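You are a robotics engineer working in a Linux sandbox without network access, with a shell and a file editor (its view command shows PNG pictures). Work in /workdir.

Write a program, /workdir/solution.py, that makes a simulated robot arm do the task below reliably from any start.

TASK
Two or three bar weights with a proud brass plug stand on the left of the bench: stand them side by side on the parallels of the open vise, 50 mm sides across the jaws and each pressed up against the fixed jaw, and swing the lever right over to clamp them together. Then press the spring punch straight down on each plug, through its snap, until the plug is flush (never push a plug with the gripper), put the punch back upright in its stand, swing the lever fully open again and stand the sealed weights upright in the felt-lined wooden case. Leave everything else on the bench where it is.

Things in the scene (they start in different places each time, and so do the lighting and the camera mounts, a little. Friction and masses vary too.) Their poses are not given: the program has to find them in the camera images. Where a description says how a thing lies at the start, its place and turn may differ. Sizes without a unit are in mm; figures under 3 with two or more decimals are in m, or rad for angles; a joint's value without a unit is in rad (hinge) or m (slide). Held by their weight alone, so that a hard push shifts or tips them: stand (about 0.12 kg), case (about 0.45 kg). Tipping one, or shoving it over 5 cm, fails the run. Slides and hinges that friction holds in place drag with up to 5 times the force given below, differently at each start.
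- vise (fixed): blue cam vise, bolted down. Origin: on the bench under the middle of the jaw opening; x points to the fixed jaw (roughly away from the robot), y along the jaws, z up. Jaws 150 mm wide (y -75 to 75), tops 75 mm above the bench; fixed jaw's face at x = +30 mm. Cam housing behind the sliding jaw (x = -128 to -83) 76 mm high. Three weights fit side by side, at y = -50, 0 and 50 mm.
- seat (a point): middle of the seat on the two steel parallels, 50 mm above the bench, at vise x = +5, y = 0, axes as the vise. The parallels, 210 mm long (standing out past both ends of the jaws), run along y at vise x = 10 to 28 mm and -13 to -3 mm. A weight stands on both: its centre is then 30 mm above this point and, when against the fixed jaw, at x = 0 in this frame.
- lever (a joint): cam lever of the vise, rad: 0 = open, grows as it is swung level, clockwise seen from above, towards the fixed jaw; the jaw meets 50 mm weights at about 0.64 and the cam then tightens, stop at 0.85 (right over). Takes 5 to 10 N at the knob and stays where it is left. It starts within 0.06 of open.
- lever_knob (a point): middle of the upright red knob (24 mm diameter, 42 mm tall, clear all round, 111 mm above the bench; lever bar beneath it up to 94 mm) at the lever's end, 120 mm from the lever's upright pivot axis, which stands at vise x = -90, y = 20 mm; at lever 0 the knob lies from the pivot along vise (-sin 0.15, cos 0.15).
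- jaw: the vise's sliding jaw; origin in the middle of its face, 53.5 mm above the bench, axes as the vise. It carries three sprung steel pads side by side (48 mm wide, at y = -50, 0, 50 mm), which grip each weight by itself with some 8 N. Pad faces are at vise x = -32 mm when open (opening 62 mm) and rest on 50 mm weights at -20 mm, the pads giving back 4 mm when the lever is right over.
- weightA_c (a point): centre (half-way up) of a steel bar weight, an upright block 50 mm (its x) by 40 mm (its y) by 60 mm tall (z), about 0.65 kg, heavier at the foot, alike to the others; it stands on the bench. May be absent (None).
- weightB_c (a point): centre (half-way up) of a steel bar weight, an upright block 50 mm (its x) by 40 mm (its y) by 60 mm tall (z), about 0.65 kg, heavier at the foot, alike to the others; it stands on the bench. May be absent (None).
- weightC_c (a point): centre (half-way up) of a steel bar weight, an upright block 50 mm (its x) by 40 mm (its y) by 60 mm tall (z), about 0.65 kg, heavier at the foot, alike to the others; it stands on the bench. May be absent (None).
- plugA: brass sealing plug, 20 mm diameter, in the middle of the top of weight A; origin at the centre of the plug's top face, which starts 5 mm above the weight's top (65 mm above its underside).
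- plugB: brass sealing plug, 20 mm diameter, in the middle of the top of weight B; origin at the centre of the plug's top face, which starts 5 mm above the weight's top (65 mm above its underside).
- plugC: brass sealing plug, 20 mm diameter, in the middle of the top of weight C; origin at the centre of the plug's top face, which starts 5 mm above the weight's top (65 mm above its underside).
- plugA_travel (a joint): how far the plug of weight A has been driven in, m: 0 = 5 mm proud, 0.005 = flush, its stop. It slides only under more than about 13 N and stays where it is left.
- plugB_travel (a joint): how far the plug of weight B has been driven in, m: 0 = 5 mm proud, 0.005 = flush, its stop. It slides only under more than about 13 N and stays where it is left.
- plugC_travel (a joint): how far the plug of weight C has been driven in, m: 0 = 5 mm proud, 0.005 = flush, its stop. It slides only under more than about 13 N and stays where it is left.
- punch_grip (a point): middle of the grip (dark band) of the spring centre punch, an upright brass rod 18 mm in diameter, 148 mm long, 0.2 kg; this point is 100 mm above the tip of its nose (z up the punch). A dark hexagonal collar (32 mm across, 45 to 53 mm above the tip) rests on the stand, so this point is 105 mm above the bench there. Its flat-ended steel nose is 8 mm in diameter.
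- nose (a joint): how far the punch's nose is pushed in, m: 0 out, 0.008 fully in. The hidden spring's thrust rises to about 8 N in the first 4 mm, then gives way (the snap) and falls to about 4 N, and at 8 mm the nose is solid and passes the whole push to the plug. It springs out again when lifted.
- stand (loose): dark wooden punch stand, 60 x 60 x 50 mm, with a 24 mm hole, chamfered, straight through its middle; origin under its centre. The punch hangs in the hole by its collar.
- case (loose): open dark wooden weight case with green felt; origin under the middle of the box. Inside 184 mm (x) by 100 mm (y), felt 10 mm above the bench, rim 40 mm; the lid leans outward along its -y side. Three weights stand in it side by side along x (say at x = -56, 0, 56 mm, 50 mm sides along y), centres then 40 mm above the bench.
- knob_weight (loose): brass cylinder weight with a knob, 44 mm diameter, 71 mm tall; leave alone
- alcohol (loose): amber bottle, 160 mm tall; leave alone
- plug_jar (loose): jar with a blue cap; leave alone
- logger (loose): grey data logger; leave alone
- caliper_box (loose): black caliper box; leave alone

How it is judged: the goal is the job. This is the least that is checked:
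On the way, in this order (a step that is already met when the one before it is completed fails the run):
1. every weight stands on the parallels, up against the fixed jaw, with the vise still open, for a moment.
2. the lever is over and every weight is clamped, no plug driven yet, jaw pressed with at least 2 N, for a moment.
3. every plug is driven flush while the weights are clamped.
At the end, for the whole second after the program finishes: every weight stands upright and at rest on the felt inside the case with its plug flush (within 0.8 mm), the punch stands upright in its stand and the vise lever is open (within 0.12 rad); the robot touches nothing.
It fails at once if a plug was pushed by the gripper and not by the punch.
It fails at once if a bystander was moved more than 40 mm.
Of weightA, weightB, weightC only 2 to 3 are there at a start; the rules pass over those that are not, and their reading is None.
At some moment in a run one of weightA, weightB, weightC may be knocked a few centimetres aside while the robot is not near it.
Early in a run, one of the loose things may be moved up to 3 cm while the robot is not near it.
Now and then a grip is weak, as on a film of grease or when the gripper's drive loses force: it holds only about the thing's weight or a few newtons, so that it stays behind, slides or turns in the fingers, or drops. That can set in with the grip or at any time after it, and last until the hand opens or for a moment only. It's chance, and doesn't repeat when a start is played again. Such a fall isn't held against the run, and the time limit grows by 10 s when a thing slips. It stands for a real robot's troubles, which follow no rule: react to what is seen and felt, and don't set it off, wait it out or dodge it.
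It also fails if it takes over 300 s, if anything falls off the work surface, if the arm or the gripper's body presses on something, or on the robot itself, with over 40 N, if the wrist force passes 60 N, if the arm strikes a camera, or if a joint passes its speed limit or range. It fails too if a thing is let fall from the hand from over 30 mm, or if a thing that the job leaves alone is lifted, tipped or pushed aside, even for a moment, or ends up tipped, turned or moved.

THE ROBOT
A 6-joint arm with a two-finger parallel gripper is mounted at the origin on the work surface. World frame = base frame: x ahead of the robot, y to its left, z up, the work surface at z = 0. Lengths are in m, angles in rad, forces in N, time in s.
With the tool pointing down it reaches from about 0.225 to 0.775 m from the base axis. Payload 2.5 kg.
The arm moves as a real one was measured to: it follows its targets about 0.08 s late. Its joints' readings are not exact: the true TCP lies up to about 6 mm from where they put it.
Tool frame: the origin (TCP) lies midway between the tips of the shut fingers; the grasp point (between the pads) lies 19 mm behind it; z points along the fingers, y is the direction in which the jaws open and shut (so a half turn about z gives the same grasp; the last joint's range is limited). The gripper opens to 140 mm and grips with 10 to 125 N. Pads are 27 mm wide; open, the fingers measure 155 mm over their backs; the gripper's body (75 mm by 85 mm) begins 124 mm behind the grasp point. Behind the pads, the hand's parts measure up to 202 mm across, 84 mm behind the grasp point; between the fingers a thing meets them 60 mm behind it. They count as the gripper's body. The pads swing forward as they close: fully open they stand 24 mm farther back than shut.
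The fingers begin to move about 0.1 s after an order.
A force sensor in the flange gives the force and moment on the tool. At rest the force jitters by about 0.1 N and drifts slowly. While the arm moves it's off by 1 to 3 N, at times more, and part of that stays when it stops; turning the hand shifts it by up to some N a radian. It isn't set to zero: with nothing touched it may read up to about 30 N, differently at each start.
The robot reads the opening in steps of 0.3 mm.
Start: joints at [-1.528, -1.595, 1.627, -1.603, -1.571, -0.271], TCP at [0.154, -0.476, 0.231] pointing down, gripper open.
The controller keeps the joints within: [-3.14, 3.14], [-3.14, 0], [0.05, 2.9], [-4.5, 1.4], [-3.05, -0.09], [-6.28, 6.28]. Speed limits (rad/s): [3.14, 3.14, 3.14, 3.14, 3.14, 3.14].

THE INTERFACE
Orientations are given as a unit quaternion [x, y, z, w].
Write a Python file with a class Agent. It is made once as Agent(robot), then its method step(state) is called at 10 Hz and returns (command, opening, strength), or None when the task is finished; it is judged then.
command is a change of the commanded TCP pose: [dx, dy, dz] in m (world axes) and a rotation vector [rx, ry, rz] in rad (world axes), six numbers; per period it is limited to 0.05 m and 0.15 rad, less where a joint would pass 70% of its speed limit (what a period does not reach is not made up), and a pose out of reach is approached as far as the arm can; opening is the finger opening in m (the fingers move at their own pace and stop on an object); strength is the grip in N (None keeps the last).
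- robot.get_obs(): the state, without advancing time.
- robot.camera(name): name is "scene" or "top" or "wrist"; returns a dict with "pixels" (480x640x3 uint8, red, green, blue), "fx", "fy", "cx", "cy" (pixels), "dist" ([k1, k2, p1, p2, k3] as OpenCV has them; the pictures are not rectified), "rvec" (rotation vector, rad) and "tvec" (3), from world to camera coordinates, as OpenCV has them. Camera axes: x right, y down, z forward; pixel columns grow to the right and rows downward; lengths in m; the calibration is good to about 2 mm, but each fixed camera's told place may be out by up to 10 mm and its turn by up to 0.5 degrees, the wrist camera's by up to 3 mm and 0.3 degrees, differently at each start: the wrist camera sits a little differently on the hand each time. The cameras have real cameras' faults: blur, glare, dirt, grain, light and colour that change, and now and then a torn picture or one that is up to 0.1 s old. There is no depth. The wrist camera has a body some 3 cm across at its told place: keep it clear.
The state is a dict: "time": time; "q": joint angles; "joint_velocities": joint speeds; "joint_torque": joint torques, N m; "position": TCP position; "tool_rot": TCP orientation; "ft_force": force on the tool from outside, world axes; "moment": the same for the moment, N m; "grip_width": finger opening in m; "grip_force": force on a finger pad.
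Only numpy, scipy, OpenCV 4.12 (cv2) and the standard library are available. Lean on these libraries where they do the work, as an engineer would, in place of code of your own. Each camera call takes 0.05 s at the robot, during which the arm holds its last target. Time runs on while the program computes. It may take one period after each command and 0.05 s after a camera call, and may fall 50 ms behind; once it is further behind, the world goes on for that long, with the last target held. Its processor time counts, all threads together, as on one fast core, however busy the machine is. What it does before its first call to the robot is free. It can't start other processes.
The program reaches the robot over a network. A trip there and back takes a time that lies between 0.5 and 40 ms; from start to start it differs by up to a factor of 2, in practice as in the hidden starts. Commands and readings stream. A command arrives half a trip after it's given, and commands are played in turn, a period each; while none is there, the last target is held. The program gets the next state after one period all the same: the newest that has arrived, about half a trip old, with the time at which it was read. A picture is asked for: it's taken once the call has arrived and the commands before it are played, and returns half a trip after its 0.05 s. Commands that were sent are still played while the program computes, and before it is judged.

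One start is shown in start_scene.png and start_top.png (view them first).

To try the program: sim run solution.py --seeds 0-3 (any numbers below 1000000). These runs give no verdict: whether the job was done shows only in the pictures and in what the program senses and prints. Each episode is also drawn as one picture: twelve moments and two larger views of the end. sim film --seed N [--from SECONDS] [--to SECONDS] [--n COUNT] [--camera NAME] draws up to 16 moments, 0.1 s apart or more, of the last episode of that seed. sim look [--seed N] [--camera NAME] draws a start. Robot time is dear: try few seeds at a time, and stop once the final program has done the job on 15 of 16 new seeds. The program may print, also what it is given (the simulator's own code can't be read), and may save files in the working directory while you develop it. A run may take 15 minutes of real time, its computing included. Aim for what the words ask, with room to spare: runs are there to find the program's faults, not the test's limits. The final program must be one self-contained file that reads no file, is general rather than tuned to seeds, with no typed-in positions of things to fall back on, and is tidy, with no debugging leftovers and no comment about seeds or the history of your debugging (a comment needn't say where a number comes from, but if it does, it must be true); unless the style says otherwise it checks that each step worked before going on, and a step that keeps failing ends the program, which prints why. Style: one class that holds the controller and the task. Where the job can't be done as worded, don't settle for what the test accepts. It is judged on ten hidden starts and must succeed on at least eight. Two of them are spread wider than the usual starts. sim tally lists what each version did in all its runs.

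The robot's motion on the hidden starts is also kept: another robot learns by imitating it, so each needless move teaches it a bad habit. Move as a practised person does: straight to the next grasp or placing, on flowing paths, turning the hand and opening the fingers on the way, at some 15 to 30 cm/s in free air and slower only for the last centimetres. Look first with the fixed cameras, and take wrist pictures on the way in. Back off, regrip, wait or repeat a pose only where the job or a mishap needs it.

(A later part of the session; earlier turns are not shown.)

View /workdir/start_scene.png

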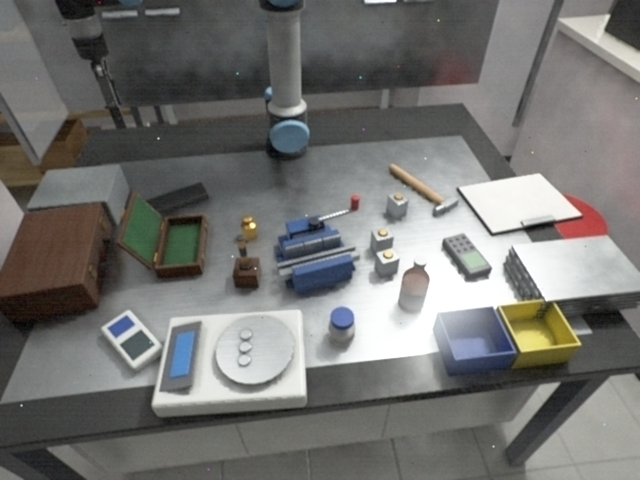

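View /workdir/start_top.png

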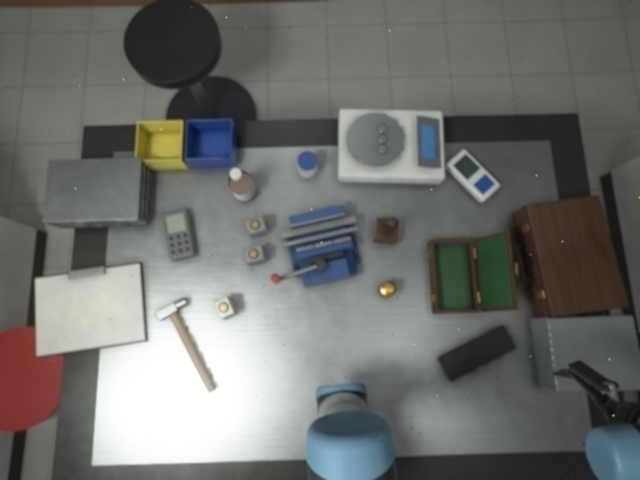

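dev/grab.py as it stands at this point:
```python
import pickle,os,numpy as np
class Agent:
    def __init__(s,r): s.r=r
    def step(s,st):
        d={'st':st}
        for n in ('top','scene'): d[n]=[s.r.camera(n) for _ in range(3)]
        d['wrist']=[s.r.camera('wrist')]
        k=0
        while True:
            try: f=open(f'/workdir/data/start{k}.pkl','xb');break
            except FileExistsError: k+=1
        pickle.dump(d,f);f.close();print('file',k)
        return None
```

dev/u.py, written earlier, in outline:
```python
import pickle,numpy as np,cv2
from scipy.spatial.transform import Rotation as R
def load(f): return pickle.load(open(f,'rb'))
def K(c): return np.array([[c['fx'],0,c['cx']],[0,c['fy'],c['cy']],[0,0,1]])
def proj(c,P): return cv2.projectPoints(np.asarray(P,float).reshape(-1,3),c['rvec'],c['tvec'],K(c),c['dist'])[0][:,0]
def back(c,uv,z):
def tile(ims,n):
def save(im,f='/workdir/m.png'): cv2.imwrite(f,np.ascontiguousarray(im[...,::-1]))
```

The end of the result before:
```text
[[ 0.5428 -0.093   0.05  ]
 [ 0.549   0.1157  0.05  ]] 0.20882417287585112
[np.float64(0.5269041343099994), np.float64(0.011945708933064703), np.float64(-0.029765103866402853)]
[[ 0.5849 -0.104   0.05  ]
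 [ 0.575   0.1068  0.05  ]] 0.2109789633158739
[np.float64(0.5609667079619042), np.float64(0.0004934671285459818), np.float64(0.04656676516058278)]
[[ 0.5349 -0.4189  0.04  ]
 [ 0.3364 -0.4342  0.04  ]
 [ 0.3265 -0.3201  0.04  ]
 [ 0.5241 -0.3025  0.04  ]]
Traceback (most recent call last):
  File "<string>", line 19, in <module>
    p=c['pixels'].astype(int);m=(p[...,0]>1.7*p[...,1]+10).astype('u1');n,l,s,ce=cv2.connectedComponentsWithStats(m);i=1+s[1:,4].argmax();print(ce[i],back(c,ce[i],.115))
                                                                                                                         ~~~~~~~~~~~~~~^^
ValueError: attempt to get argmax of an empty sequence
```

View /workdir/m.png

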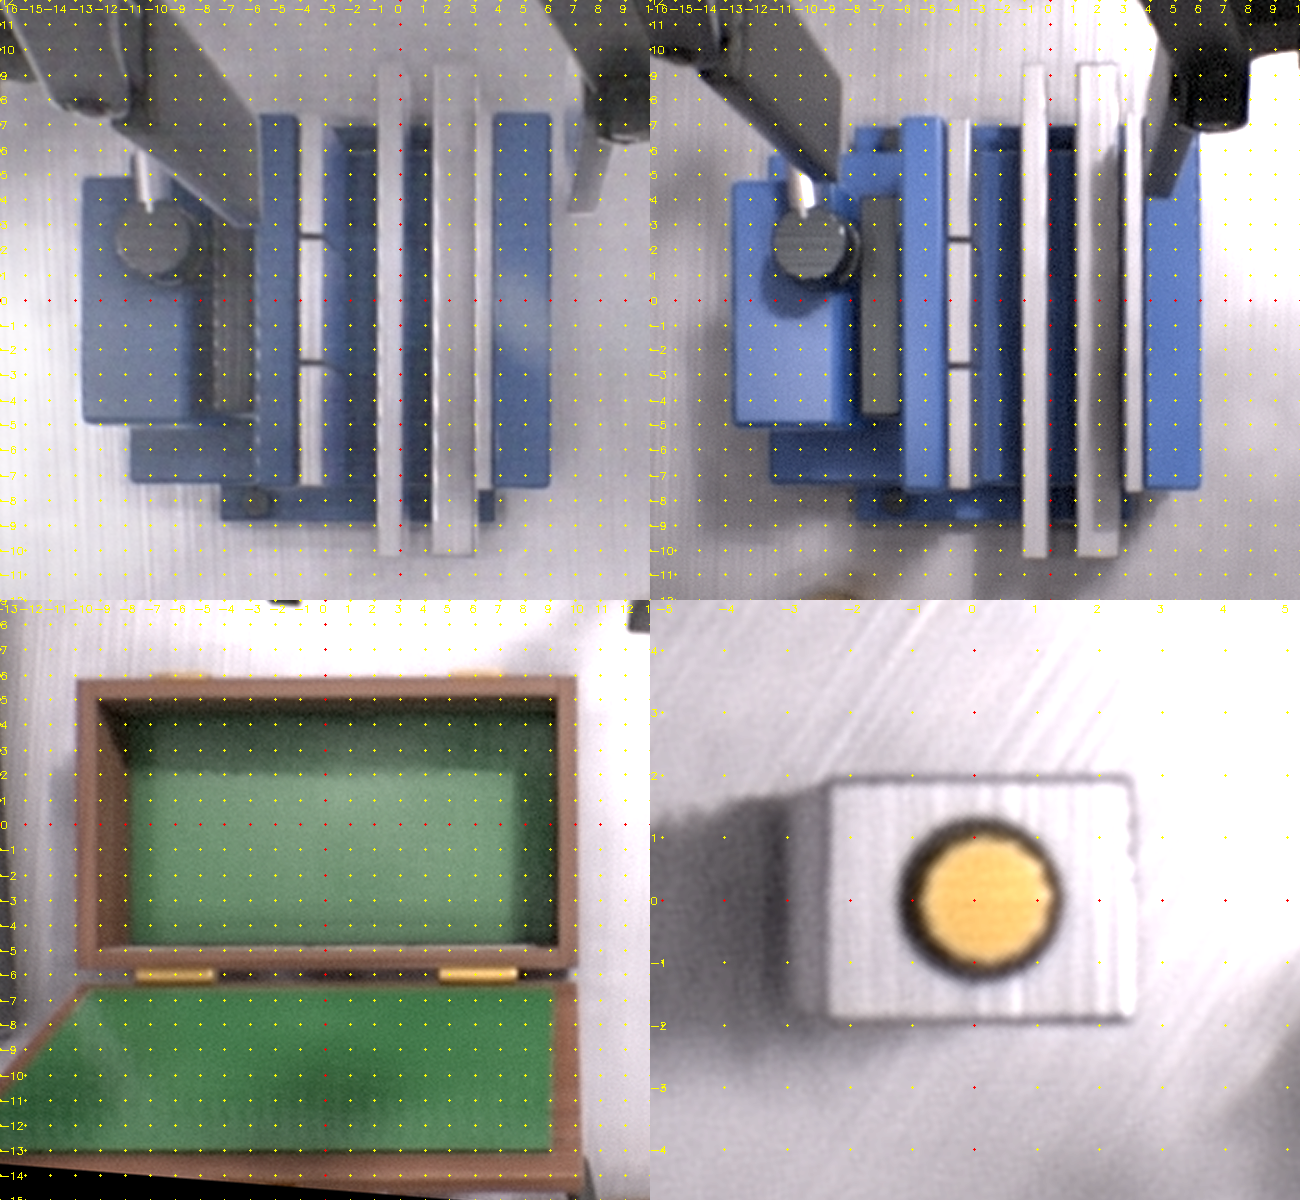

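```bash
cd /workdir; sim run dev/grab.py --seeds 12-39 | grep -E "^seed|file" | paste - - | awk '{printf "%s%s ", $2,$NF}'; cd dev; python3 -c "
from u import *
d=load('../data/hover0.pkl');c=d['wrist'][0]
e=back(c,[[199,142],[420,125],[423,249],[215,264]],.04);m=e.mean(0);v=e[0]-e[1]+e[3]-e[2];a=np.arctan2(v[1],v[0]);M=R.from_euler('z',a)
for z in (.13,.14,.15,.16): print(z,M.inv().apply(back(c,[[147,46],[454,23]],z)-m))
c=d['wrist'][1];e=back(c,[[412,133],[473,165],[439,223],[380,190]],.05);print(e,e.mean(0));print(back(c,[[465,191],[450,191],[480,191]],.153))
for k in (0,1):
  d=load(f'../data/hover{k}.pkl')
  for c in d['moving'][5:]+[d['wrist'][3]]:
    p=c['pixels'].astype(int);m=(p[...,0]>1.5*p[...,1]+10).astype('u1');n,l,s,ce=cv2.connectedComponentsWithStats(m);i=1+s[1:,4].argmax();print(ce[i],back(c,ce[i],.125))
save(tile([c['pixels'] for c in d['moving'][7:13]],3))
"
```

View /workdir/m.png

```text
12:15 13:12 14:14 15:13 16:17 17:16 18:19 19:18 20:23 21:21 22:22 23:20 24:25 25:27 26:26 27:24 28:28 29:30 30:29 31:31 32:34 33:32 34:33 35:35 36:36 37:37 38:38 39:39 0.13 [[ 0.1033 -0.1222  0.09  ]
 [-0.1054 -0.1211  0.09  ]]
0.14 [[ 0.0997 -0.1199  0.1   ]
 [-0.1023 -0.1188  0.1   ]]
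0.15 [[ 0.0961 -0.1175  0.11  ]
 [-0.0993 -0.1165  0.11  ]]
0.16 [[ 0.0925 -0.1152  0.12  ]
 [-0.0963 -0.1142  0.12  ]]
[[ 0.4755 -0.2218  0.05  ]
 [ 0.4204 -0.1946  0.05  ]
 [ 0.4474 -0.1427  0.05  ]
 [ 0.5018 -0.1725  0.05  ]] [ 0.4613 -0.1829  0.05  ]
[[ 0.4604 -0.1828  0.153 ]
 [ 0.4703 -0.1827  0.153 ]
 [ 0.4506 -0.1828  0.153 ]]
[ 57.5 446. ] [[0.7763 0.2293 0.125 ]]
[ 41.2 438.4] [[0.784  0.2434 0.125 ]]
[ 28.5 391. ] [[0.783  0.2247 0.125 ]]
[489.0172 276.271 ] [[0.4285 0.1562 0.125 ]]
[481.9855 244.6638] [[0.4304 0.1576 0.125 ]]
[477.0043 211.255 ] [[0.4308 0.1575 0.125 ]]
[471.904  179.2757] [[0.4315 0.1573 0.125 ]]
[467.539  150.8544] [[0.4318 0.1573 0.125 ]]
[464.1961 127.0797] [[0.432  0.1571 0.125 ]]
[461.4917 109.628 ] [[0.4322 0.1568 0.125 ]]
[459.4961  96.5162] [[0.4324 0.1564 0.125 ]]
Traceback (most recent call last):
  File "<string>", line 10, in <module>
    p=c['pixels'].astype(int);m=(p[...,0]>1.5*p[...,1]+10).astype('u1');n,l,s,ce=cv2.connectedComponentsWithStats(m);i=1+s[1:,4].argmax();print(ce[i],back(c,ce[i],.125))
                                                                                                                         ~~~~~~~~~~~~~~^^
ValueError: attempt to get argmax of an empty sequence
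```

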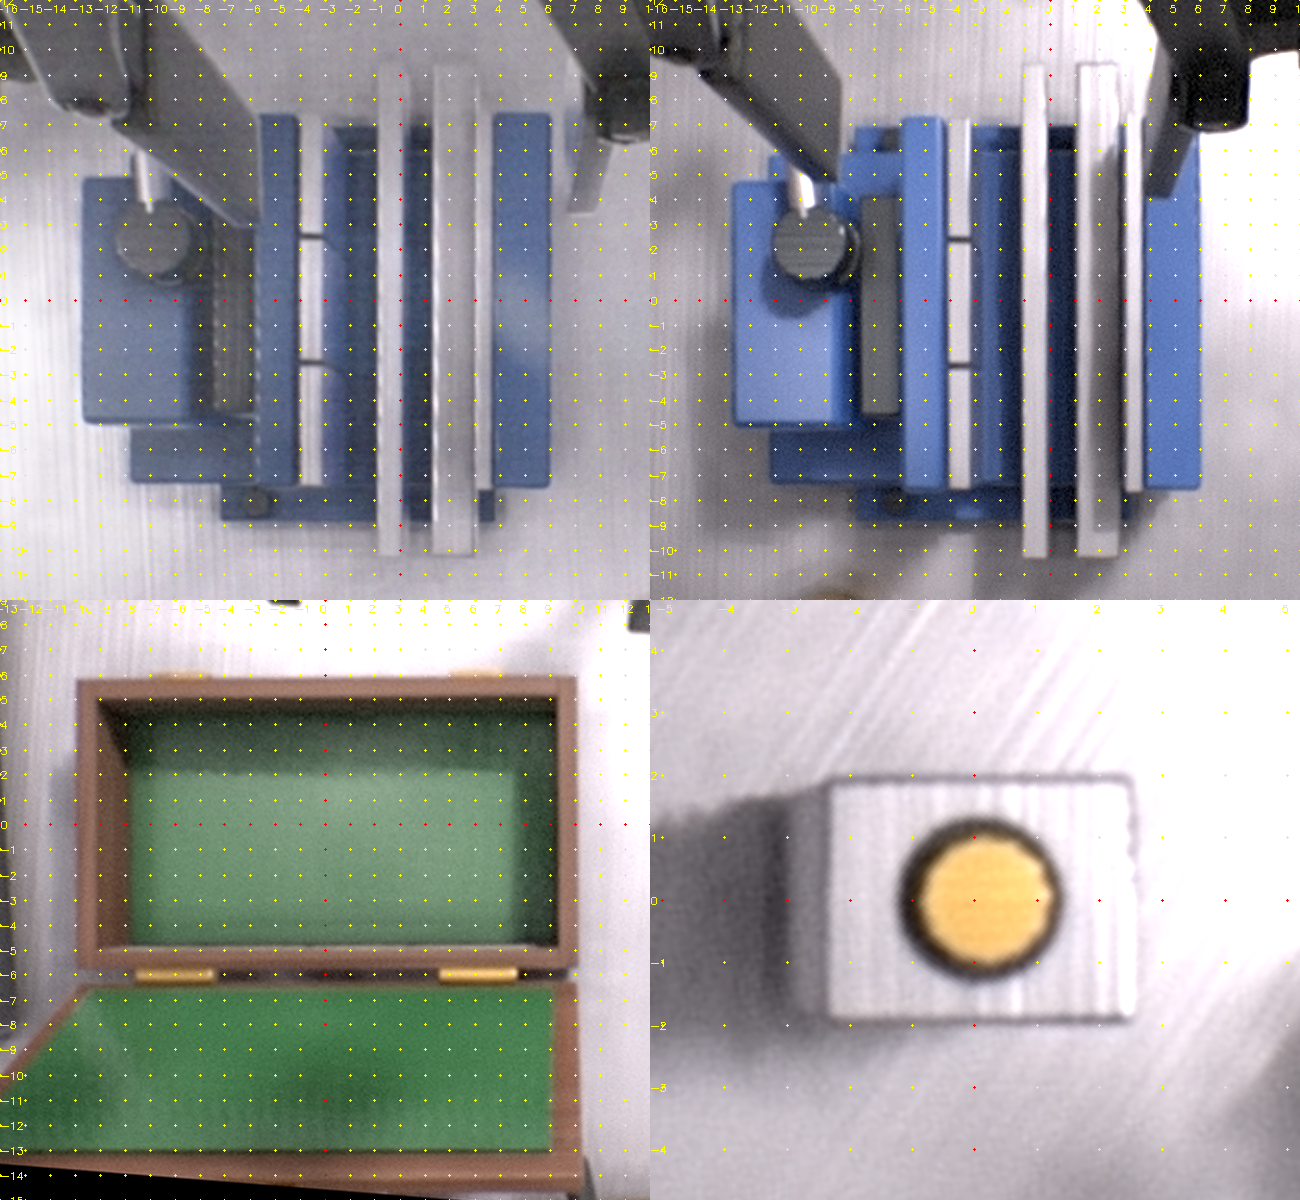

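```bash
cd /workdir/dev; cat > p0.py <<'E'
"""Seal bar weights: clamp them in the vise, punch their plugs flush and stand them in the case.

Things are found by colour in the fixed cameras and located by fitting models of their edges, first
in those cameras and then in wrist pictures taken on the way in. Every placing ends by feel.
A pose is (x, y, z, yaw) of the point under the middle of a thing. The task is a generator that
yields one command per control period.
"""
from types import SimpleNamespace

import cv2
import numpy as np
from scipy.spatial.transform import Rotation

MM = 0.001
UP = np.array([0.0, 0.0, 1.0])
FIXED = ("top", "scene")
REACH = (0.24, 0.77)
MAP_STEP = 0.0025
E
cat > p1.py <<'E'


class Agent:
    # ------------------------------------------------------------------ edge models
    # A model has one row per edge sample: point, tangent, the normals of the two faces that meet
    # there, and a flag for samples that show only as part of an outline. Sizes are given in mm.

    @staticmethod
    def edge(a, b, face=UP, other=UP, pitch=8, outline=False):
        a, b = np.array(a, float), np.array(b, float)
        length = np.linalg.norm(b - a)
        count = max(2, round(length / pitch))
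        points = a + np.outer((np.arange(count) + 0.5) / count, b - a)
        return np.c_[points * MM, np.tile(np.r_[(b - a) / length, face, other, outline], (count, 1))]

    @classmethod
    def rectangle(cls, x0, x1, y0, y1, z, pitch=8):
        corners = [(x0, y0, z), (x1, y0, z), (x1, y1, z), (x0, y1, z)]
        return np.vstack([cls.edge(corners[i - 1], corners[i], pitch=pitch) for i in range(4)])

    @classmethod
    def block(cls, size, pitch=6):
        half, axes, rows = np.diag(size) / 2, np.eye(3), []
        for i, j, k in ((0, 1, 2), (1, 2, 0), (2, 0, 1)):
            for a, b in ((1, 1), (1, -1), (-1, 1), (-1, -1)):
                middle = half[2] + a * half[j] + b * half[k]
                rows.append(cls.edge(middle - half[i], middle + half[i], a * axes[j], b * axes[k], pitch))
        return np.vstack(rows)

    @staticmethod
    def circle(radius, z, count=16):
        angle = np.arange(count) * 2 * np.pi / count
        c, s, zero = np.cos(angle), np.sin(angle), np.zeros(count)
        return np.c_[np.c_[radius * c, radius * s, zero + z] * MM, -s, c, zero,
                     np.tile(np.r_[UP, UP, 0], (count, 1))]

    @classmethod
    def rod(cls, radius, z0, z1, pitch=8):
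        rays = [np.array([np.cos(a), np.sin(a), 0]) for a in np.arange(32) * np.pi / 16]
        return np.vstack([cls.edge(radius * rays[i] + z0 * UP, radius * rays[i] + z1 * UP,
                                   rays[i - 1], rays[i + 1], pitch, True) for i in range(0, 32, 2)])

    @classmethod
    def build_models(cls):
        def strip(x0, x1, half, z):
            return np.vstack([cls.edge((x, -half, z), (x, half, z), pitch=16) for x in (x0, x1)]
                             + [cls.edge((x0, y, z), (x1, y, z), pitch=4) for y in (-half, half)])

        vise = [strip(37, 60, 75, 75), strip(10, 28, 105, 50), strip(-13, -3, 105, 50),
                strip(-41, -32, 74, 75), strip(-128, -83, 48, 76)]
        case = [cls.rectangle(-100, 100, -58, 58, 40, 10), cls.rectangle(-92, 92, -50, 50, 40, 10)]
        lid = [cls.edge((x, -62, 46), (x, -110, 146)) for x in (-100, 100)]
        return {
            "vise": np.vstack(vise),
            "case": np.vstack(case),
            "open case": np.vstack(case + lid),
            "weight": np.vstack([cls.block((50, 40, 60), 9), cls.rectangle(-25, 25, -20, 20, 60, 5),
                                 cls.circle(13, 60, 24)]),
            "stand": np.vstack([cls.block((60, 60, 50), 9), cls.rectangle(-30, 30, -30, 30, 50),
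                                cls.rod(9, 60, 150), cls.circle(10, 153)]),
            "knob": np.vstack([cls.circle(12, 132, 24), cls.rod(12, 96, 132)]),
        }

    # ------------------------------------------------------------------ pictures

    @staticmethod
    def turn(yaw):
        c, s = np.cos(yaw), np.sin(yaw)
        return np.array([[c, -s, 0], [s, c, 0], [0, 0, 1]])

    @classmethod
    def to_world(cls, pose, point):
        return pose[:3] + np.asarray(point) @ cls.turn(pose[3]).T

    @classmethod
    def to_local(cls, pose, point):
        return (np.asarray(point)[..., :3] - pose[:3]) @ cls.turn(pose[3])

    @staticmethod
    def wrap(angle, period=np.pi):
        return (angle + period / 2) % period - period / 2

    def look(self, name, frames=1):
        """Take a picture; return its geometry, its log colours and its field of edge directions."""
        shots = [self.robot.camera(name) for _ in range(frames)]
        shot = shots[-1]
        pixels = shot["pixels"]
        if frames == 3:
            a, b = shots[0]["pixels"], shots[1]["pixels"]
            pixels = np.clip(pixels, np.minimum(a, b), np.maximum(a, b))
        rot = cv2.Rodrigues(np.asarray(shot["rvec"], float))[0]
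        eye = rot.T @ (self.mount_error[name] - np.asarray(shot["tvec"], float))
        lens = np.array([[shot["fx"], 0, shot["cx"]], [0, shot["fy"], shot["cy"]], [0, 0, 1]])
        colour = cv2.log(cv2.GaussianBlur(pixels.astype(np.float32) + 25, (5, 5), 0.8))
        gx, gy = (cv2.Sobel(colour, cv2.CV_32F, i, 1 - i, scale=1 / 8) for i in (1, 0))
        xx, yy, xy = (cv2.transform(p, np.full((1, 3), 1 / 3)) for p in (gx * gx, gy * gy, gx * gy))
        slope = cv2.sqrt(xx + yy + 0.008 ** 2)
        gain = 1 / (slope * (slope + 0.04))
        view = SimpleNamespace(name=name, rot=rot, eye=eye, lens=lens, dist=np.asarray(shot["dist"], float),
                               colour=colour, edges=cv2.merge([(xx - yy) * gain, 2 * xy * gain]),
                               clear=np.ones(pixels.shape[:2], np.uint8))
        if name == "wrist":
            self.mask_hand(view)
        return view

    def mask_hand(self, view):
        """Blank the part of a wrist picture that the fingers and what they hold cover."""
        tool = Rotation.from_quat(self.robot.get_obs()["tool_rot"])
        half = self.state["grip_width"] / 2
        tip = -self.pad_setback(2 * half)
        parts = []
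        for side in (-1, 1):
            pad = [(half - 0.001, tip + 0.002), (half + 0.009, tip + 0.002), (half - 0.001, -0.07),
                   (half + 0.014, -0.07)]
            links = [(half, tip - 0.062), (half + 0.036, tip - 0.068), (0.07, -0.15), (0.0, -0.15)]
            for outline, width in ((pad, 0.016), (links, 0.021)):
                parts.append([(x, side * y, z) for y, z in outline for x in (-width, width)])
        if self.holding:
            parts.append([(x, y, z) for x in (-0.022, 0.022) for y in (-half, half) for z in (-0.06, 0.04)])
        for part in parts:
            corners = self.project(view, view.eye + tool.apply(np.array(part) - CAMERA_MOUNT))
            hull = cv2.convexHull(np.clip(corners, -2000, 2000).astype(np.int32))
            cv2.fillConvexPoly(view.clear, hull, 0)
            cv2.fillConvexPoly(view.edges, hull, (0, 0))

    @staticmethod
    def project(view, points):
        """Pixels of world points of any array shape (these lenses have radial distortion only)."""
        local = (points - view.eye) @ view.rot.T
        flat = local[..., :2] / np.maximum(local[..., 2:], 0.01)
        r2 = np.minimum((flat ** 2).sum(-1, keepdims=True), 2)
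        k1, k2, _, _, k3 = view.dist
        return flat * (1 + r2 * (k1 + r2 * (k2 + r2 * k3))) * view.lens.diagonal()[:2] + view.lens[:2, 2]

    def match(self, view, model, pose, shifts):
        """Edge agreement of a model at a pose plus each level shift, and the share of it in view."""
        sight = self.to_local(pose, view.eye) - model[:, :3]
        first, second = ((sight * model[:, i:i + 3]).sum(1) > 0 for i in (6, 9))
        rows = model[np.where(model[:, 12] > 0, first ^ second, first | second)]
        points = self.to_world(pose, rows[:, :3])
        tangents = rows[:, 3:6] @ self.turn(pose[3]).T
        at, along, by_x, by_y = self.project(view, np.array(
            [points, points + MM * tangents, points + (MM, 0, 0), points + (0, MM, 0)]))
        angle = 2 * np.arctan2(*(along - at).T[::-1])
        wanted = -np.c_[np.cos(angle), np.sin(angle)].astype(np.float32)
        basis = np.array([(by_x - at) / MM, (by_y - at) / MM, at], np.float32).reshape(3, -1)
        where = (np.c_[shifts, np.ones(len(shifts))].astype(np.float32) @ basis).reshape(len(shifts), -1, 2)
        found = cv2.remap(view.edges, where, None, cv2.INTER_LINEAR).reshape(len(shifts), -1)
        share = cv2.remap(view.clear, where, None, cv2.INTER_NEAREST).mean(1)
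        return found @ wanted.ravel() / (len(rows) * np.maximum(share, 0.7)), share

    def fit(self, views, model, guess, span, swing):
        """Best pose of a model within span (m) and swing (rad) of a guess, from coarse to fine."""
        model = self.models[model]
        pose = np.array(guess, float)
        step = 1.8 * min(np.linalg.norm(v.eye - pose[:3]) / v.lens[0, 0] for v in views)
        step = min(step, 0.004)
        radius = np.percentile(np.hypot(model[:, 0], model[:, 1]), 80)
        for _ in range(3):
            turn_step = min(step / radius, 0.12)
            count, turns = int(np.ceil(span / step)), int(np.ceil(swing / turn_step))
            shifts = np.mgrid[-count:count + 1, -count:count + 1].reshape(2, -1).T * step
            yaws = pose[3] + np.arange(-turns, turns + 1) * turn_step
            table = np.mean([[self.match(v, model, np.r_[pose[:3], yaw], shifts) for yaw in yaws]
                             for v in views], 0)
            i, j = np.unravel_index(table[:, 0].argmax(), table[:, 0].shape)
            pose = np.r_[pose[:2] + shifts[j], pose[2], yaws[i]]
            span, swing, step = 0.99 * step, 0.99 * turn_step * (swing > 0), step / 3
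        return SimpleNamespace(pose=pose, score=table[i, 0, j], share=table[i, 1, j])

    # ------------------------------------------------------------------ finding things

    def bench_map(self, view, z):
        """A fixed camera's picture laid out on the level z: red, green and blue relative to the bench."""
        x0, y0 = self.grid[0, 0]
        plane = view.rot @ np.c_[(0, MAP_STEP, 0), (MAP_STEP, 0, 0), (x0, y0, z) - view.eye]
        maps = cv2.initUndistortRectifyMap(view.lens, view.dist, np.linalg.inv(plane), np.eye(3),
                                           self.grid.shape[1::-1], cv2.CV_32FC1)
        flat = cv2.remap(view.colour, *maps, cv2.INTER_LINEAR, borderMode=cv2.BORDER_REPLICATE)
        sample = flat[::4, ::4][self.in_reach[::4, ::4]]
        grey = sample.mean(1, keepdims=True)
        return cv2.split(flat - np.median(sample - grey, 0) - np.median(grey))

    @staticmethod
    def smooth(field, sigma):
        return cv2.GaussianBlur(field, (0, 0), sigma / MAP_STEP)

    @classmethod
    def spots(cls, field, sigma, radius):
        """By how much a map stands above everything on a ring around each place."""
        size = round(radius / MAP_STEP)
        ring = cv2.circle(np.zeros((2 * size + 1,) * 2, np.uint8), (size, size), size, 1)
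        field = cls.smooth(field, sigma)
        return field - cv2.dilate(field, ring)

    def peaks(self, field, count, apart, allowed=True):
        """The highest places of a map, as (pose, height)."""
        field = np.where(self.in_reach & allowed, field, -1).astype(np.float32)
        found = []
        for _ in range(count):
            _, height, _, at = cv2.minMaxLoc(field)
            found.append((np.r_[self.grid[at[1], at[0]], 0, 0], height))
            cv2.circle(field, at, round(apart / MAP_STEP), -1, -1)
        return [(pose, height) for pose, height in found if height > max(0, 0.25 * found[0][1])]

    def outside(self, pose, x0, x1, y0, y1):
        x, y = np.moveaxis((self.grid - pose[:2]) @ self.turn(pose[3])[:2, :2], -1, 0)
        return (x < x0) | (x > x1) | (y < y0) | (y > y1)

    def register(self, view, seen, true):
        """Correct a fixed camera's told place so that it sees the vise where it is taken to be."""
        view.eye = view.eye + true[:3] - seen[:3]
        self.mount_error[view.name] += view.rot @ (true[:3] - seen[:3])

    def find_vise(self, views):
        fits = []
        for view in views:
            red, _, blue = self.bench_map(view, 0.06)
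            blueness = cv2.blur(np.clip(blue - red - 0.1, 0, 0.3), (60, 60))
            for guess, _ in self.peaks(blueness, 1, 0.15):
                fits.append(self.fit([view], "vise", guess + (0.04, 0, 0, 0), 0.05, 0.7))
        best = max(fits, key=lambda f: f.score)
        fits = [self.fit([view], "vise", best.pose, 0.03, 0.03) for view in views]
        self.require(max(f.score for f in fits) > 0.2, "the vise is not in view")
        self.vise = np.mean([f.pose for f in fits], 0)
        for view, found in zip(views, fits):
            self.register(view, found.pose, self.vise)

    def find_case(self, views):
        red, green, blue = self.bench_map(views[0], 0.04)
        felt = cv2.blur(np.clip(green - np.maximum(red, blue) - 0.04, 0, 0.12), (70, 70))
        fits = [self.fit(views, "open case", guess + (0, 0.05, 0, 0), 0.05, 0.7)
                for guess, _ in self.peaks(felt, 1, 0.2)]
        self.require(fits and fits[0].score > 0.12, "the case is not in view")
        self.case = fits[0].pose

    def free_bench(self):
        return (self.outside(self.vise, -0.13, 0.06, -0.1, 0.1)
                & self.outside(self.case, -0.12, 0.12, -0.2, 0.075))

    def find_stand(self, views):
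        red, green, blue = self.bench_map(views[0], 0.05)
        wood = self.spots(np.clip(red - 2 * green + (red - blue) / 2, -0.3, 1.5), 0.012, 0.065)
        fits = [self.fit(views, "stand", guess, 0.02, np.pi / 4)
                for guess, _ in self.peaks(wood, 3, 0.06, self.free_bench())]
        self.require(any(f.score > 0.12 for f in fits), "the punch stand is not in view")
        self.stand = max(fits, key=lambda f: f.score).pose

    def find_weights(self, views):
        """Weights standing on the bench: a brass spot at the plug's height, on a block."""
        brass = []
        for view in views:
            red, green, blue = self.bench_map(view, 0.064)
            spots = self.spots((red + green) / 2 - blue, 0.004, 0.02)
            brass.append(np.sqrt(np.maximum(cv2.dilate(spots, np.ones((3, 3), np.uint8)), 0)))
        found = []
        for guess, height in self.peaks(self.smooth(np.mean(brass, 0), 0.002), 5, 0.035, self.free_bench()):
            best = self.fit(views, "weight", guess, 0.004, np.pi / 2)
            best.brass = height
            found.append(best)
        return found
E
cat > t1.py <<'E'
from u import *
import sys,time
cv2.setNumThreads(1)
src=open('p0.py').read()+open('p1.py').read();exec(src)
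class Rb:
    def __init__(s,d): s.d=d;s.i=0
    def camera(s,n): s.i+=1;return s.d[n][s.i%len(s.d[n])]
def draw(a,im,v,m,pose,k,off,col=(255,0,0)):
    model=a.models[m];sight=a.to_local(pose,v.eye)-model[:,:3];f,s=((sight*model[:,i:i+3]).sum(1)>0 for i in (6,9));rows=model[np.where(model[:,12]>0,f^s,f|s)]
    for p in a.project(v,a.to_world(pose,rows[:,:3])): cv2.circle(im,tuple(((p-off+.5)*k).astype(int).tolist()),0,col,-1)
ims=[]
for k in range(40):
    d=load(f'../data/start{k}.pkl');a=Agent();a.robot=Rb(d);a.models=a.build_models();a.mount_error={n:np.zeros(3) for n in FIXED}
    a.grid=np.moveaxis(np.mgrid[.1:.8:MAP_STEP,-.65:.65:MAP_STEP],0,-1);r=np.linalg.norm(a.grid,axis=-1);a.in_reach=(r>REACH[0])&(r<REACH[1]);a.require=lambda c,m:c or print('FAIL',m)
    log=[];of=a.fit
    def fit(*x):
        f=of(*x);log.append(f'{x[1][:2]}{f.score:.2f}');return f
    a.fit=fit
    t=time.process_time();V=[a.look(n,3) for n in FIXED];a.find_vise(V);a.find_case(V);a.find_stand(V);a.fit=of;W=a.find_weights(V)
    print(k,f'{time.process_time()-t:.2f}',*log,(np.linalg.norm(a.mount_error['top'])*1e3).round(),'|',*[f'{w.brass:.2f}/{w.score:.2f}' for w in W],a.vise[3].round(2),a.case[3].round(2))
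    im=d['top'][0]['pixels'][140:340,140:540].copy()
    for m,p in [('vise',a.vise),('open case',a.case),('stand',a.stand)]+[('weight',w.pose) for w in W if w.brass>.25]: draw(a,im,V[0],m,p,1,(140,140))
    ims.append(im)
save(tile(ims,5))
E
OPENBLAS_NUM_THREADS=1 python3 t1.py
```

View /workdir/m.png

```text
0 0.64 vi0.48 vi0.26 vi0.48 vi0.36 op0.47 st0.35 st0.10 st0.13 4.0 | 0.37/0.30 0.36/0.28 0.21/0.27 0.21/0.21 0.19/0.10 0.04 0.07
1 0.61 vi0.52 vi0.20 vi0.52 vi0.45 op0.46 st0.39 st0.13 st0.11 5.0 | 0.38/0.24 0.21/0.25 0.19/0.28 0.18/0.10 0.16/0.35 -0.16 -0.07
2 0.59 vi0.51 vi0.45 vi0.51 vi0.45 op0.48 st0.43 st0.13 st0.15 13.0 | 0.35/0.36 0.34/0.40 0.34/0.36 0.20/0.11 0.20/0.12 0.18 0.02
3 0.41 vi0.40 vi0.27 vi0.40 vi0.37 op0.51 st0.39 st0.10 st0.11 10.0 | 0.34/0.32 0.32/0.27 0.21/0.24 0.17/0.08 0.15/0.13 -0.2 0.01
4 0.47 vi0.47 vi0.23 vi0.47 vi0.47 op0.48 st0.46 st0.12 st0.13 1.0 | 0.38/0.21 0.35/0.26 0.28/0.19 0.20/0.23 0.19/0.08 -0.17 0.11
5 0.53 vi0.48 vi0.32 vi0.48 vi0.38 op0.44 st0.42 st0.08 st0.13 4.0 | 0.38/0.31 0.37/0.31 0.20/0.07 0.18/0.25 0.13/0.12 -0.09 -0.15
6 0.50 vi0.48 vi0.36 vi0.48 vi0.44 op0.50 st0.42 st0.13 5.0 | 0.39/0.30 0.38/0.28 0.36/0.26 0.20/0.27 0.19/0.09 -0.04 0.06
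7 0.52 vi0.52 vi0.21 vi0.52 vi0.44 op0.42 st0.34 st0.10 st0.11 4.0 | 0.37/0.32 0.36/0.30 0.19/0.18 0.19/0.11 0.14/0.10 -0.11 0.1
8 0.52 vi0.53 vi0.22 vi0.53 vi0.45 op0.53 st0.50 st0.09 st0.09 8.0 | 0.39/0.29 0.34/0.35 0.21/0.24 0.20/0.11 0.13/0.05 0.11 -0.13
9 0.52 vi0.52 vi0.19 vi0.52 vi0.48 op0.45 st0.37 st0.12 st0.14 6.0 | 0.36/0.36 0.35/0.33 0.20/0.28 0.18/0.07 0.16/0.12 0.11 -0.17
10 0.51 vi0.50 vi0.38 vi0.50 vi0.46 op0.48 st0.45 st0.14 st0.09 6.0 | 0.34/0.27 0.33/0.24 0.22/0.21 0.21/0.09 0.18/0.13 -0.14 -0.04
FAIL the punch stand is not in view
11 0.52 vi0.08 vi0.21 vi0.11 vi0.21 op0.18 st0.09 st0.12 st0.12 23.0 | 0.16/0.18 0.16/0.21 0.16/0.03 0.15/0.17 0.15/0.15 -0.22 0.12
12 0.52 vi0.49 vi0.21 vi0.49 vi0.46 op0.48 st0.42 st0.13 st0.13 5.0 | 0.36/0.29 0.33/0.23 0.33/0.25 0.20/0.24 0.17/0.04 -0.1 0.13
13 0.53 vi0.52 vi0.17 vi0.52 vi0.46 op0.46 st0.44 st0.15 st0.14 3.0 | 0.37/0.29 0.31/0.25 0.19/0.25 0.16/0.06 0.13/0.22 -0.18 -0.02
14 0.44 vi0.48 vi0.16 vi0.48 vi0.38 op0.46 st0.39 st0.14 st0.07 3.0 | 0.39/0.26 0.37/0.30 0.22/0.25 0.19/0.10 0.19/0.17 0.12 0.0
15 0.43 vi0.54 vi0.18 vi0.54 vi0.46 op0.52 st0.35 st0.10 st0.13 7.0 | 0.39/0.32 0.36/0.25 0.34/0.29 0.22/0.19 0.21/0.16 -0.13 0.11
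16 0.43 vi0.50 vi0.33 vi0.50 vi0.40 op0.50 st0.42 st0.08 st0.10 11.0 | 0.36/0.31 0.35/0.26 0.33/0.19 0.20/0.14 0.19/0.12 -0.18 -0.07
17 0.43 vi0.53 vi0.20 vi0.53 vi0.41 op0.47 st0.35 st0.12 st0.11 12.0 | 0.36/0.30 0.34/0.23 0.20/0.19 0.19/0.12 0.15/0.24 -0.06 -0.14
18 0.38 vi0.53 vi0.24 vi0.53 vi0.44 op0.52 st0.40 st0.11 st0.11 7.0 | 0.36/0.27 0.34/0.23 0.21/0.24 0.20/0.22 0.18/0.11 -0.17 -0.05
19 0.39 vi0.52 vi0.14 vi0.52 vi0.45 op0.41 st0.46 st0.11 st0.12 7.0 | 0.39/0.27 0.36/0.25 0.35/0.25 0.21/0.24 0.19/0.10 0.17 0.01
20 0.38 vi0.46 vi0.15 vi0.46 vi0.42 op0.41 st0.36 st0.10 st0.14 6.0 | 0.38/0.35 0.37/0.29 0.37/0.28 0.24/0.18 0.19/0.12 -0.16 0.08
21 0.37 vi0.50 vi0.15 vi0.50 vi0.29 op0.38 st0.35 st0.09 st0.17 7.0 | 0.33/0.29 0.32/0.24 0.31/0.22 0.19/0.18 0.19/0.13 -0.17 0.14
22 0.37 vi0.50 vi0.21 vi0.50 vi0.47 op0.48 st0.45 st0.09 st0.13 4.0 | 0.40/0.32 0.40/0.29 0.38/0.27 0.21/0.20 0.19/0.07 0.18 -0.01
23 0.39 vi0.53 vi0.37 vi0.53 vi0.47 op0.49 st0.48 st0.12 st0.10 4.0 | 0.38/0.27 0.38/0.30 0.35/0.39 0.30/0.23 0.20/0.10 0.01 0.07
24 0.38 vi0.46 vi0.18 vi0.46 vi0.45 op0.48 st0.37 st0.12 st0.11 5.0 | 0.38/0.26 0.37/0.31 0.21/0.19 0.20/0.12 0.14/0.19 -0.07 -0.05
25 0.37 vi0.54 vi0.31 vi0.54 vi0.42 op0.48 st0.51 st0.11 st0.11 10.0 | 0.37/0.37 0.35/0.32 0.19/0.11 0.18/0.21 0.14/0.00 0.15 0.09
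26 0.65 vi0.45 vi0.40 vi0.45 vi0.48 op0.45 st0.42 st0.14 st0.08 10.0 | 0.38/0.35 0.33/0.35 0.26/0.16 0.22/0.24 0.20/0.11 0.09 0.02
27 0.42 vi0.49 vi0.15 vi0.49 vi0.39 op0.39 st0.38 st0.13 st0.09 7.0 | 0.36/0.24 0.35/0.27 0.19/0.10 0.19/0.19 0.13/0.08 -0.05 -0.12
28 0.42 vi0.48 vi0.29 vi0.48 vi0.45 op0.47 st0.42 st0.16 st0.11 3.0 | 0.39/0.31 0.38/0.36 0.22/0.30 0.21/0.16 0.18/0.06 -0.18 0.02
29 0.44 vi0.55 vi0.35 vi0.55 vi0.45 op0.54 st0.45 st0.10 st0.13 9.0 | 0.38/0.30 0.34/0.32 0.26/0.20 0.20/0.11 0.16/0.17 0.04 -0.02
30 0.43 vi0.48 vi0.09 vi0.48 vi0.31 op0.38 st0.39 st0.09 st0.12 9.0 | 0.35/0.24 0.35/0.25 0.22/0.24 0.21/0.10 0.20/0.17 -0.09 -0.14
31 0.52 vi0.47 vi0.36 vi0.47 vi0.47 op0.49 st0.42 st0.06 st0.10 9.0 | 0.36/0.29 0.35/0.30 0.32/0.24 0.19/0.24 0.19/0.08 -0.01 0.13
32 0.46 vi0.50 vi0.46 vi0.50 vi0.46 op0.50 st0.43 st0.17 st0.10 0.0 | 0.36/0.33 0.35/0.32 0.33/0.29 0.19/0.23 0.18/0.23 -0.1 -0.09
33 0.54 vi0.49 vi0.29 vi0.49 vi0.42 op0.51 st0.44 st0.13 st0.09 2.0 | 0.40/0.35 0.38/0.29 0.38/0.31 0.21/0.13 0.21/0.18 0.06 0.0
34 0.45 vi0.47 vi0.41 vi0.47 vi0.42 op0.50 st0.30 st0.07 st0.12 10.0 | 0.32/0.29 0.32/0.31 0.30/0.31 0.24/0.21 0.19/0.08 -0.09 -0.03
35 0.61 vi0.43 vi0.29 vi0.43 vi0.42 op0.46 st0.50 st0.12 st0.10 6.0 | 0.34/0.20 0.33/0.22 0.20/0.22 0.20/0.25 0.18/0.10 -0.13 0.11
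36 0.63 vi0.47 vi0.26 vi0.47 vi0.39 op0.47 st0.36 st0.11 st0.09 6.0 | 0.40/0.30 0.27/0.22 0.24/0.18 0.21/0.28 0.16/0.05 -0.04 -0.08
37 0.64 vi0.46 vi0.20 vi0.46 vi0.41 op0.49 st0.33 st0.14 st0.11 4.0 | 0.39/0.32 0.33/0.27 0.32/0.23 0.21/0.22 0.21/0.09 0.07 -0.09
38 0.60 vi0.47 vi0.13 vi0.47 vi0.36 op0.40 st0.41 st0.10 st0.10 9.0 | 0.37/0.30 0.35/0.32 0.21/0.25 0.20/0.25 0.19/0.10 0.05 -0.02
FAIL the vise is not in view
39 0.64 vi0.19 vi0.14 vi0.19 vi0.08 op0.42 st0.19 st0.08 st0.10 16.0 | 0.22/0.15 0.22/0.18 0.21/0.18 0.16/0.09 0.16/0.08 -0.04 0.12
```

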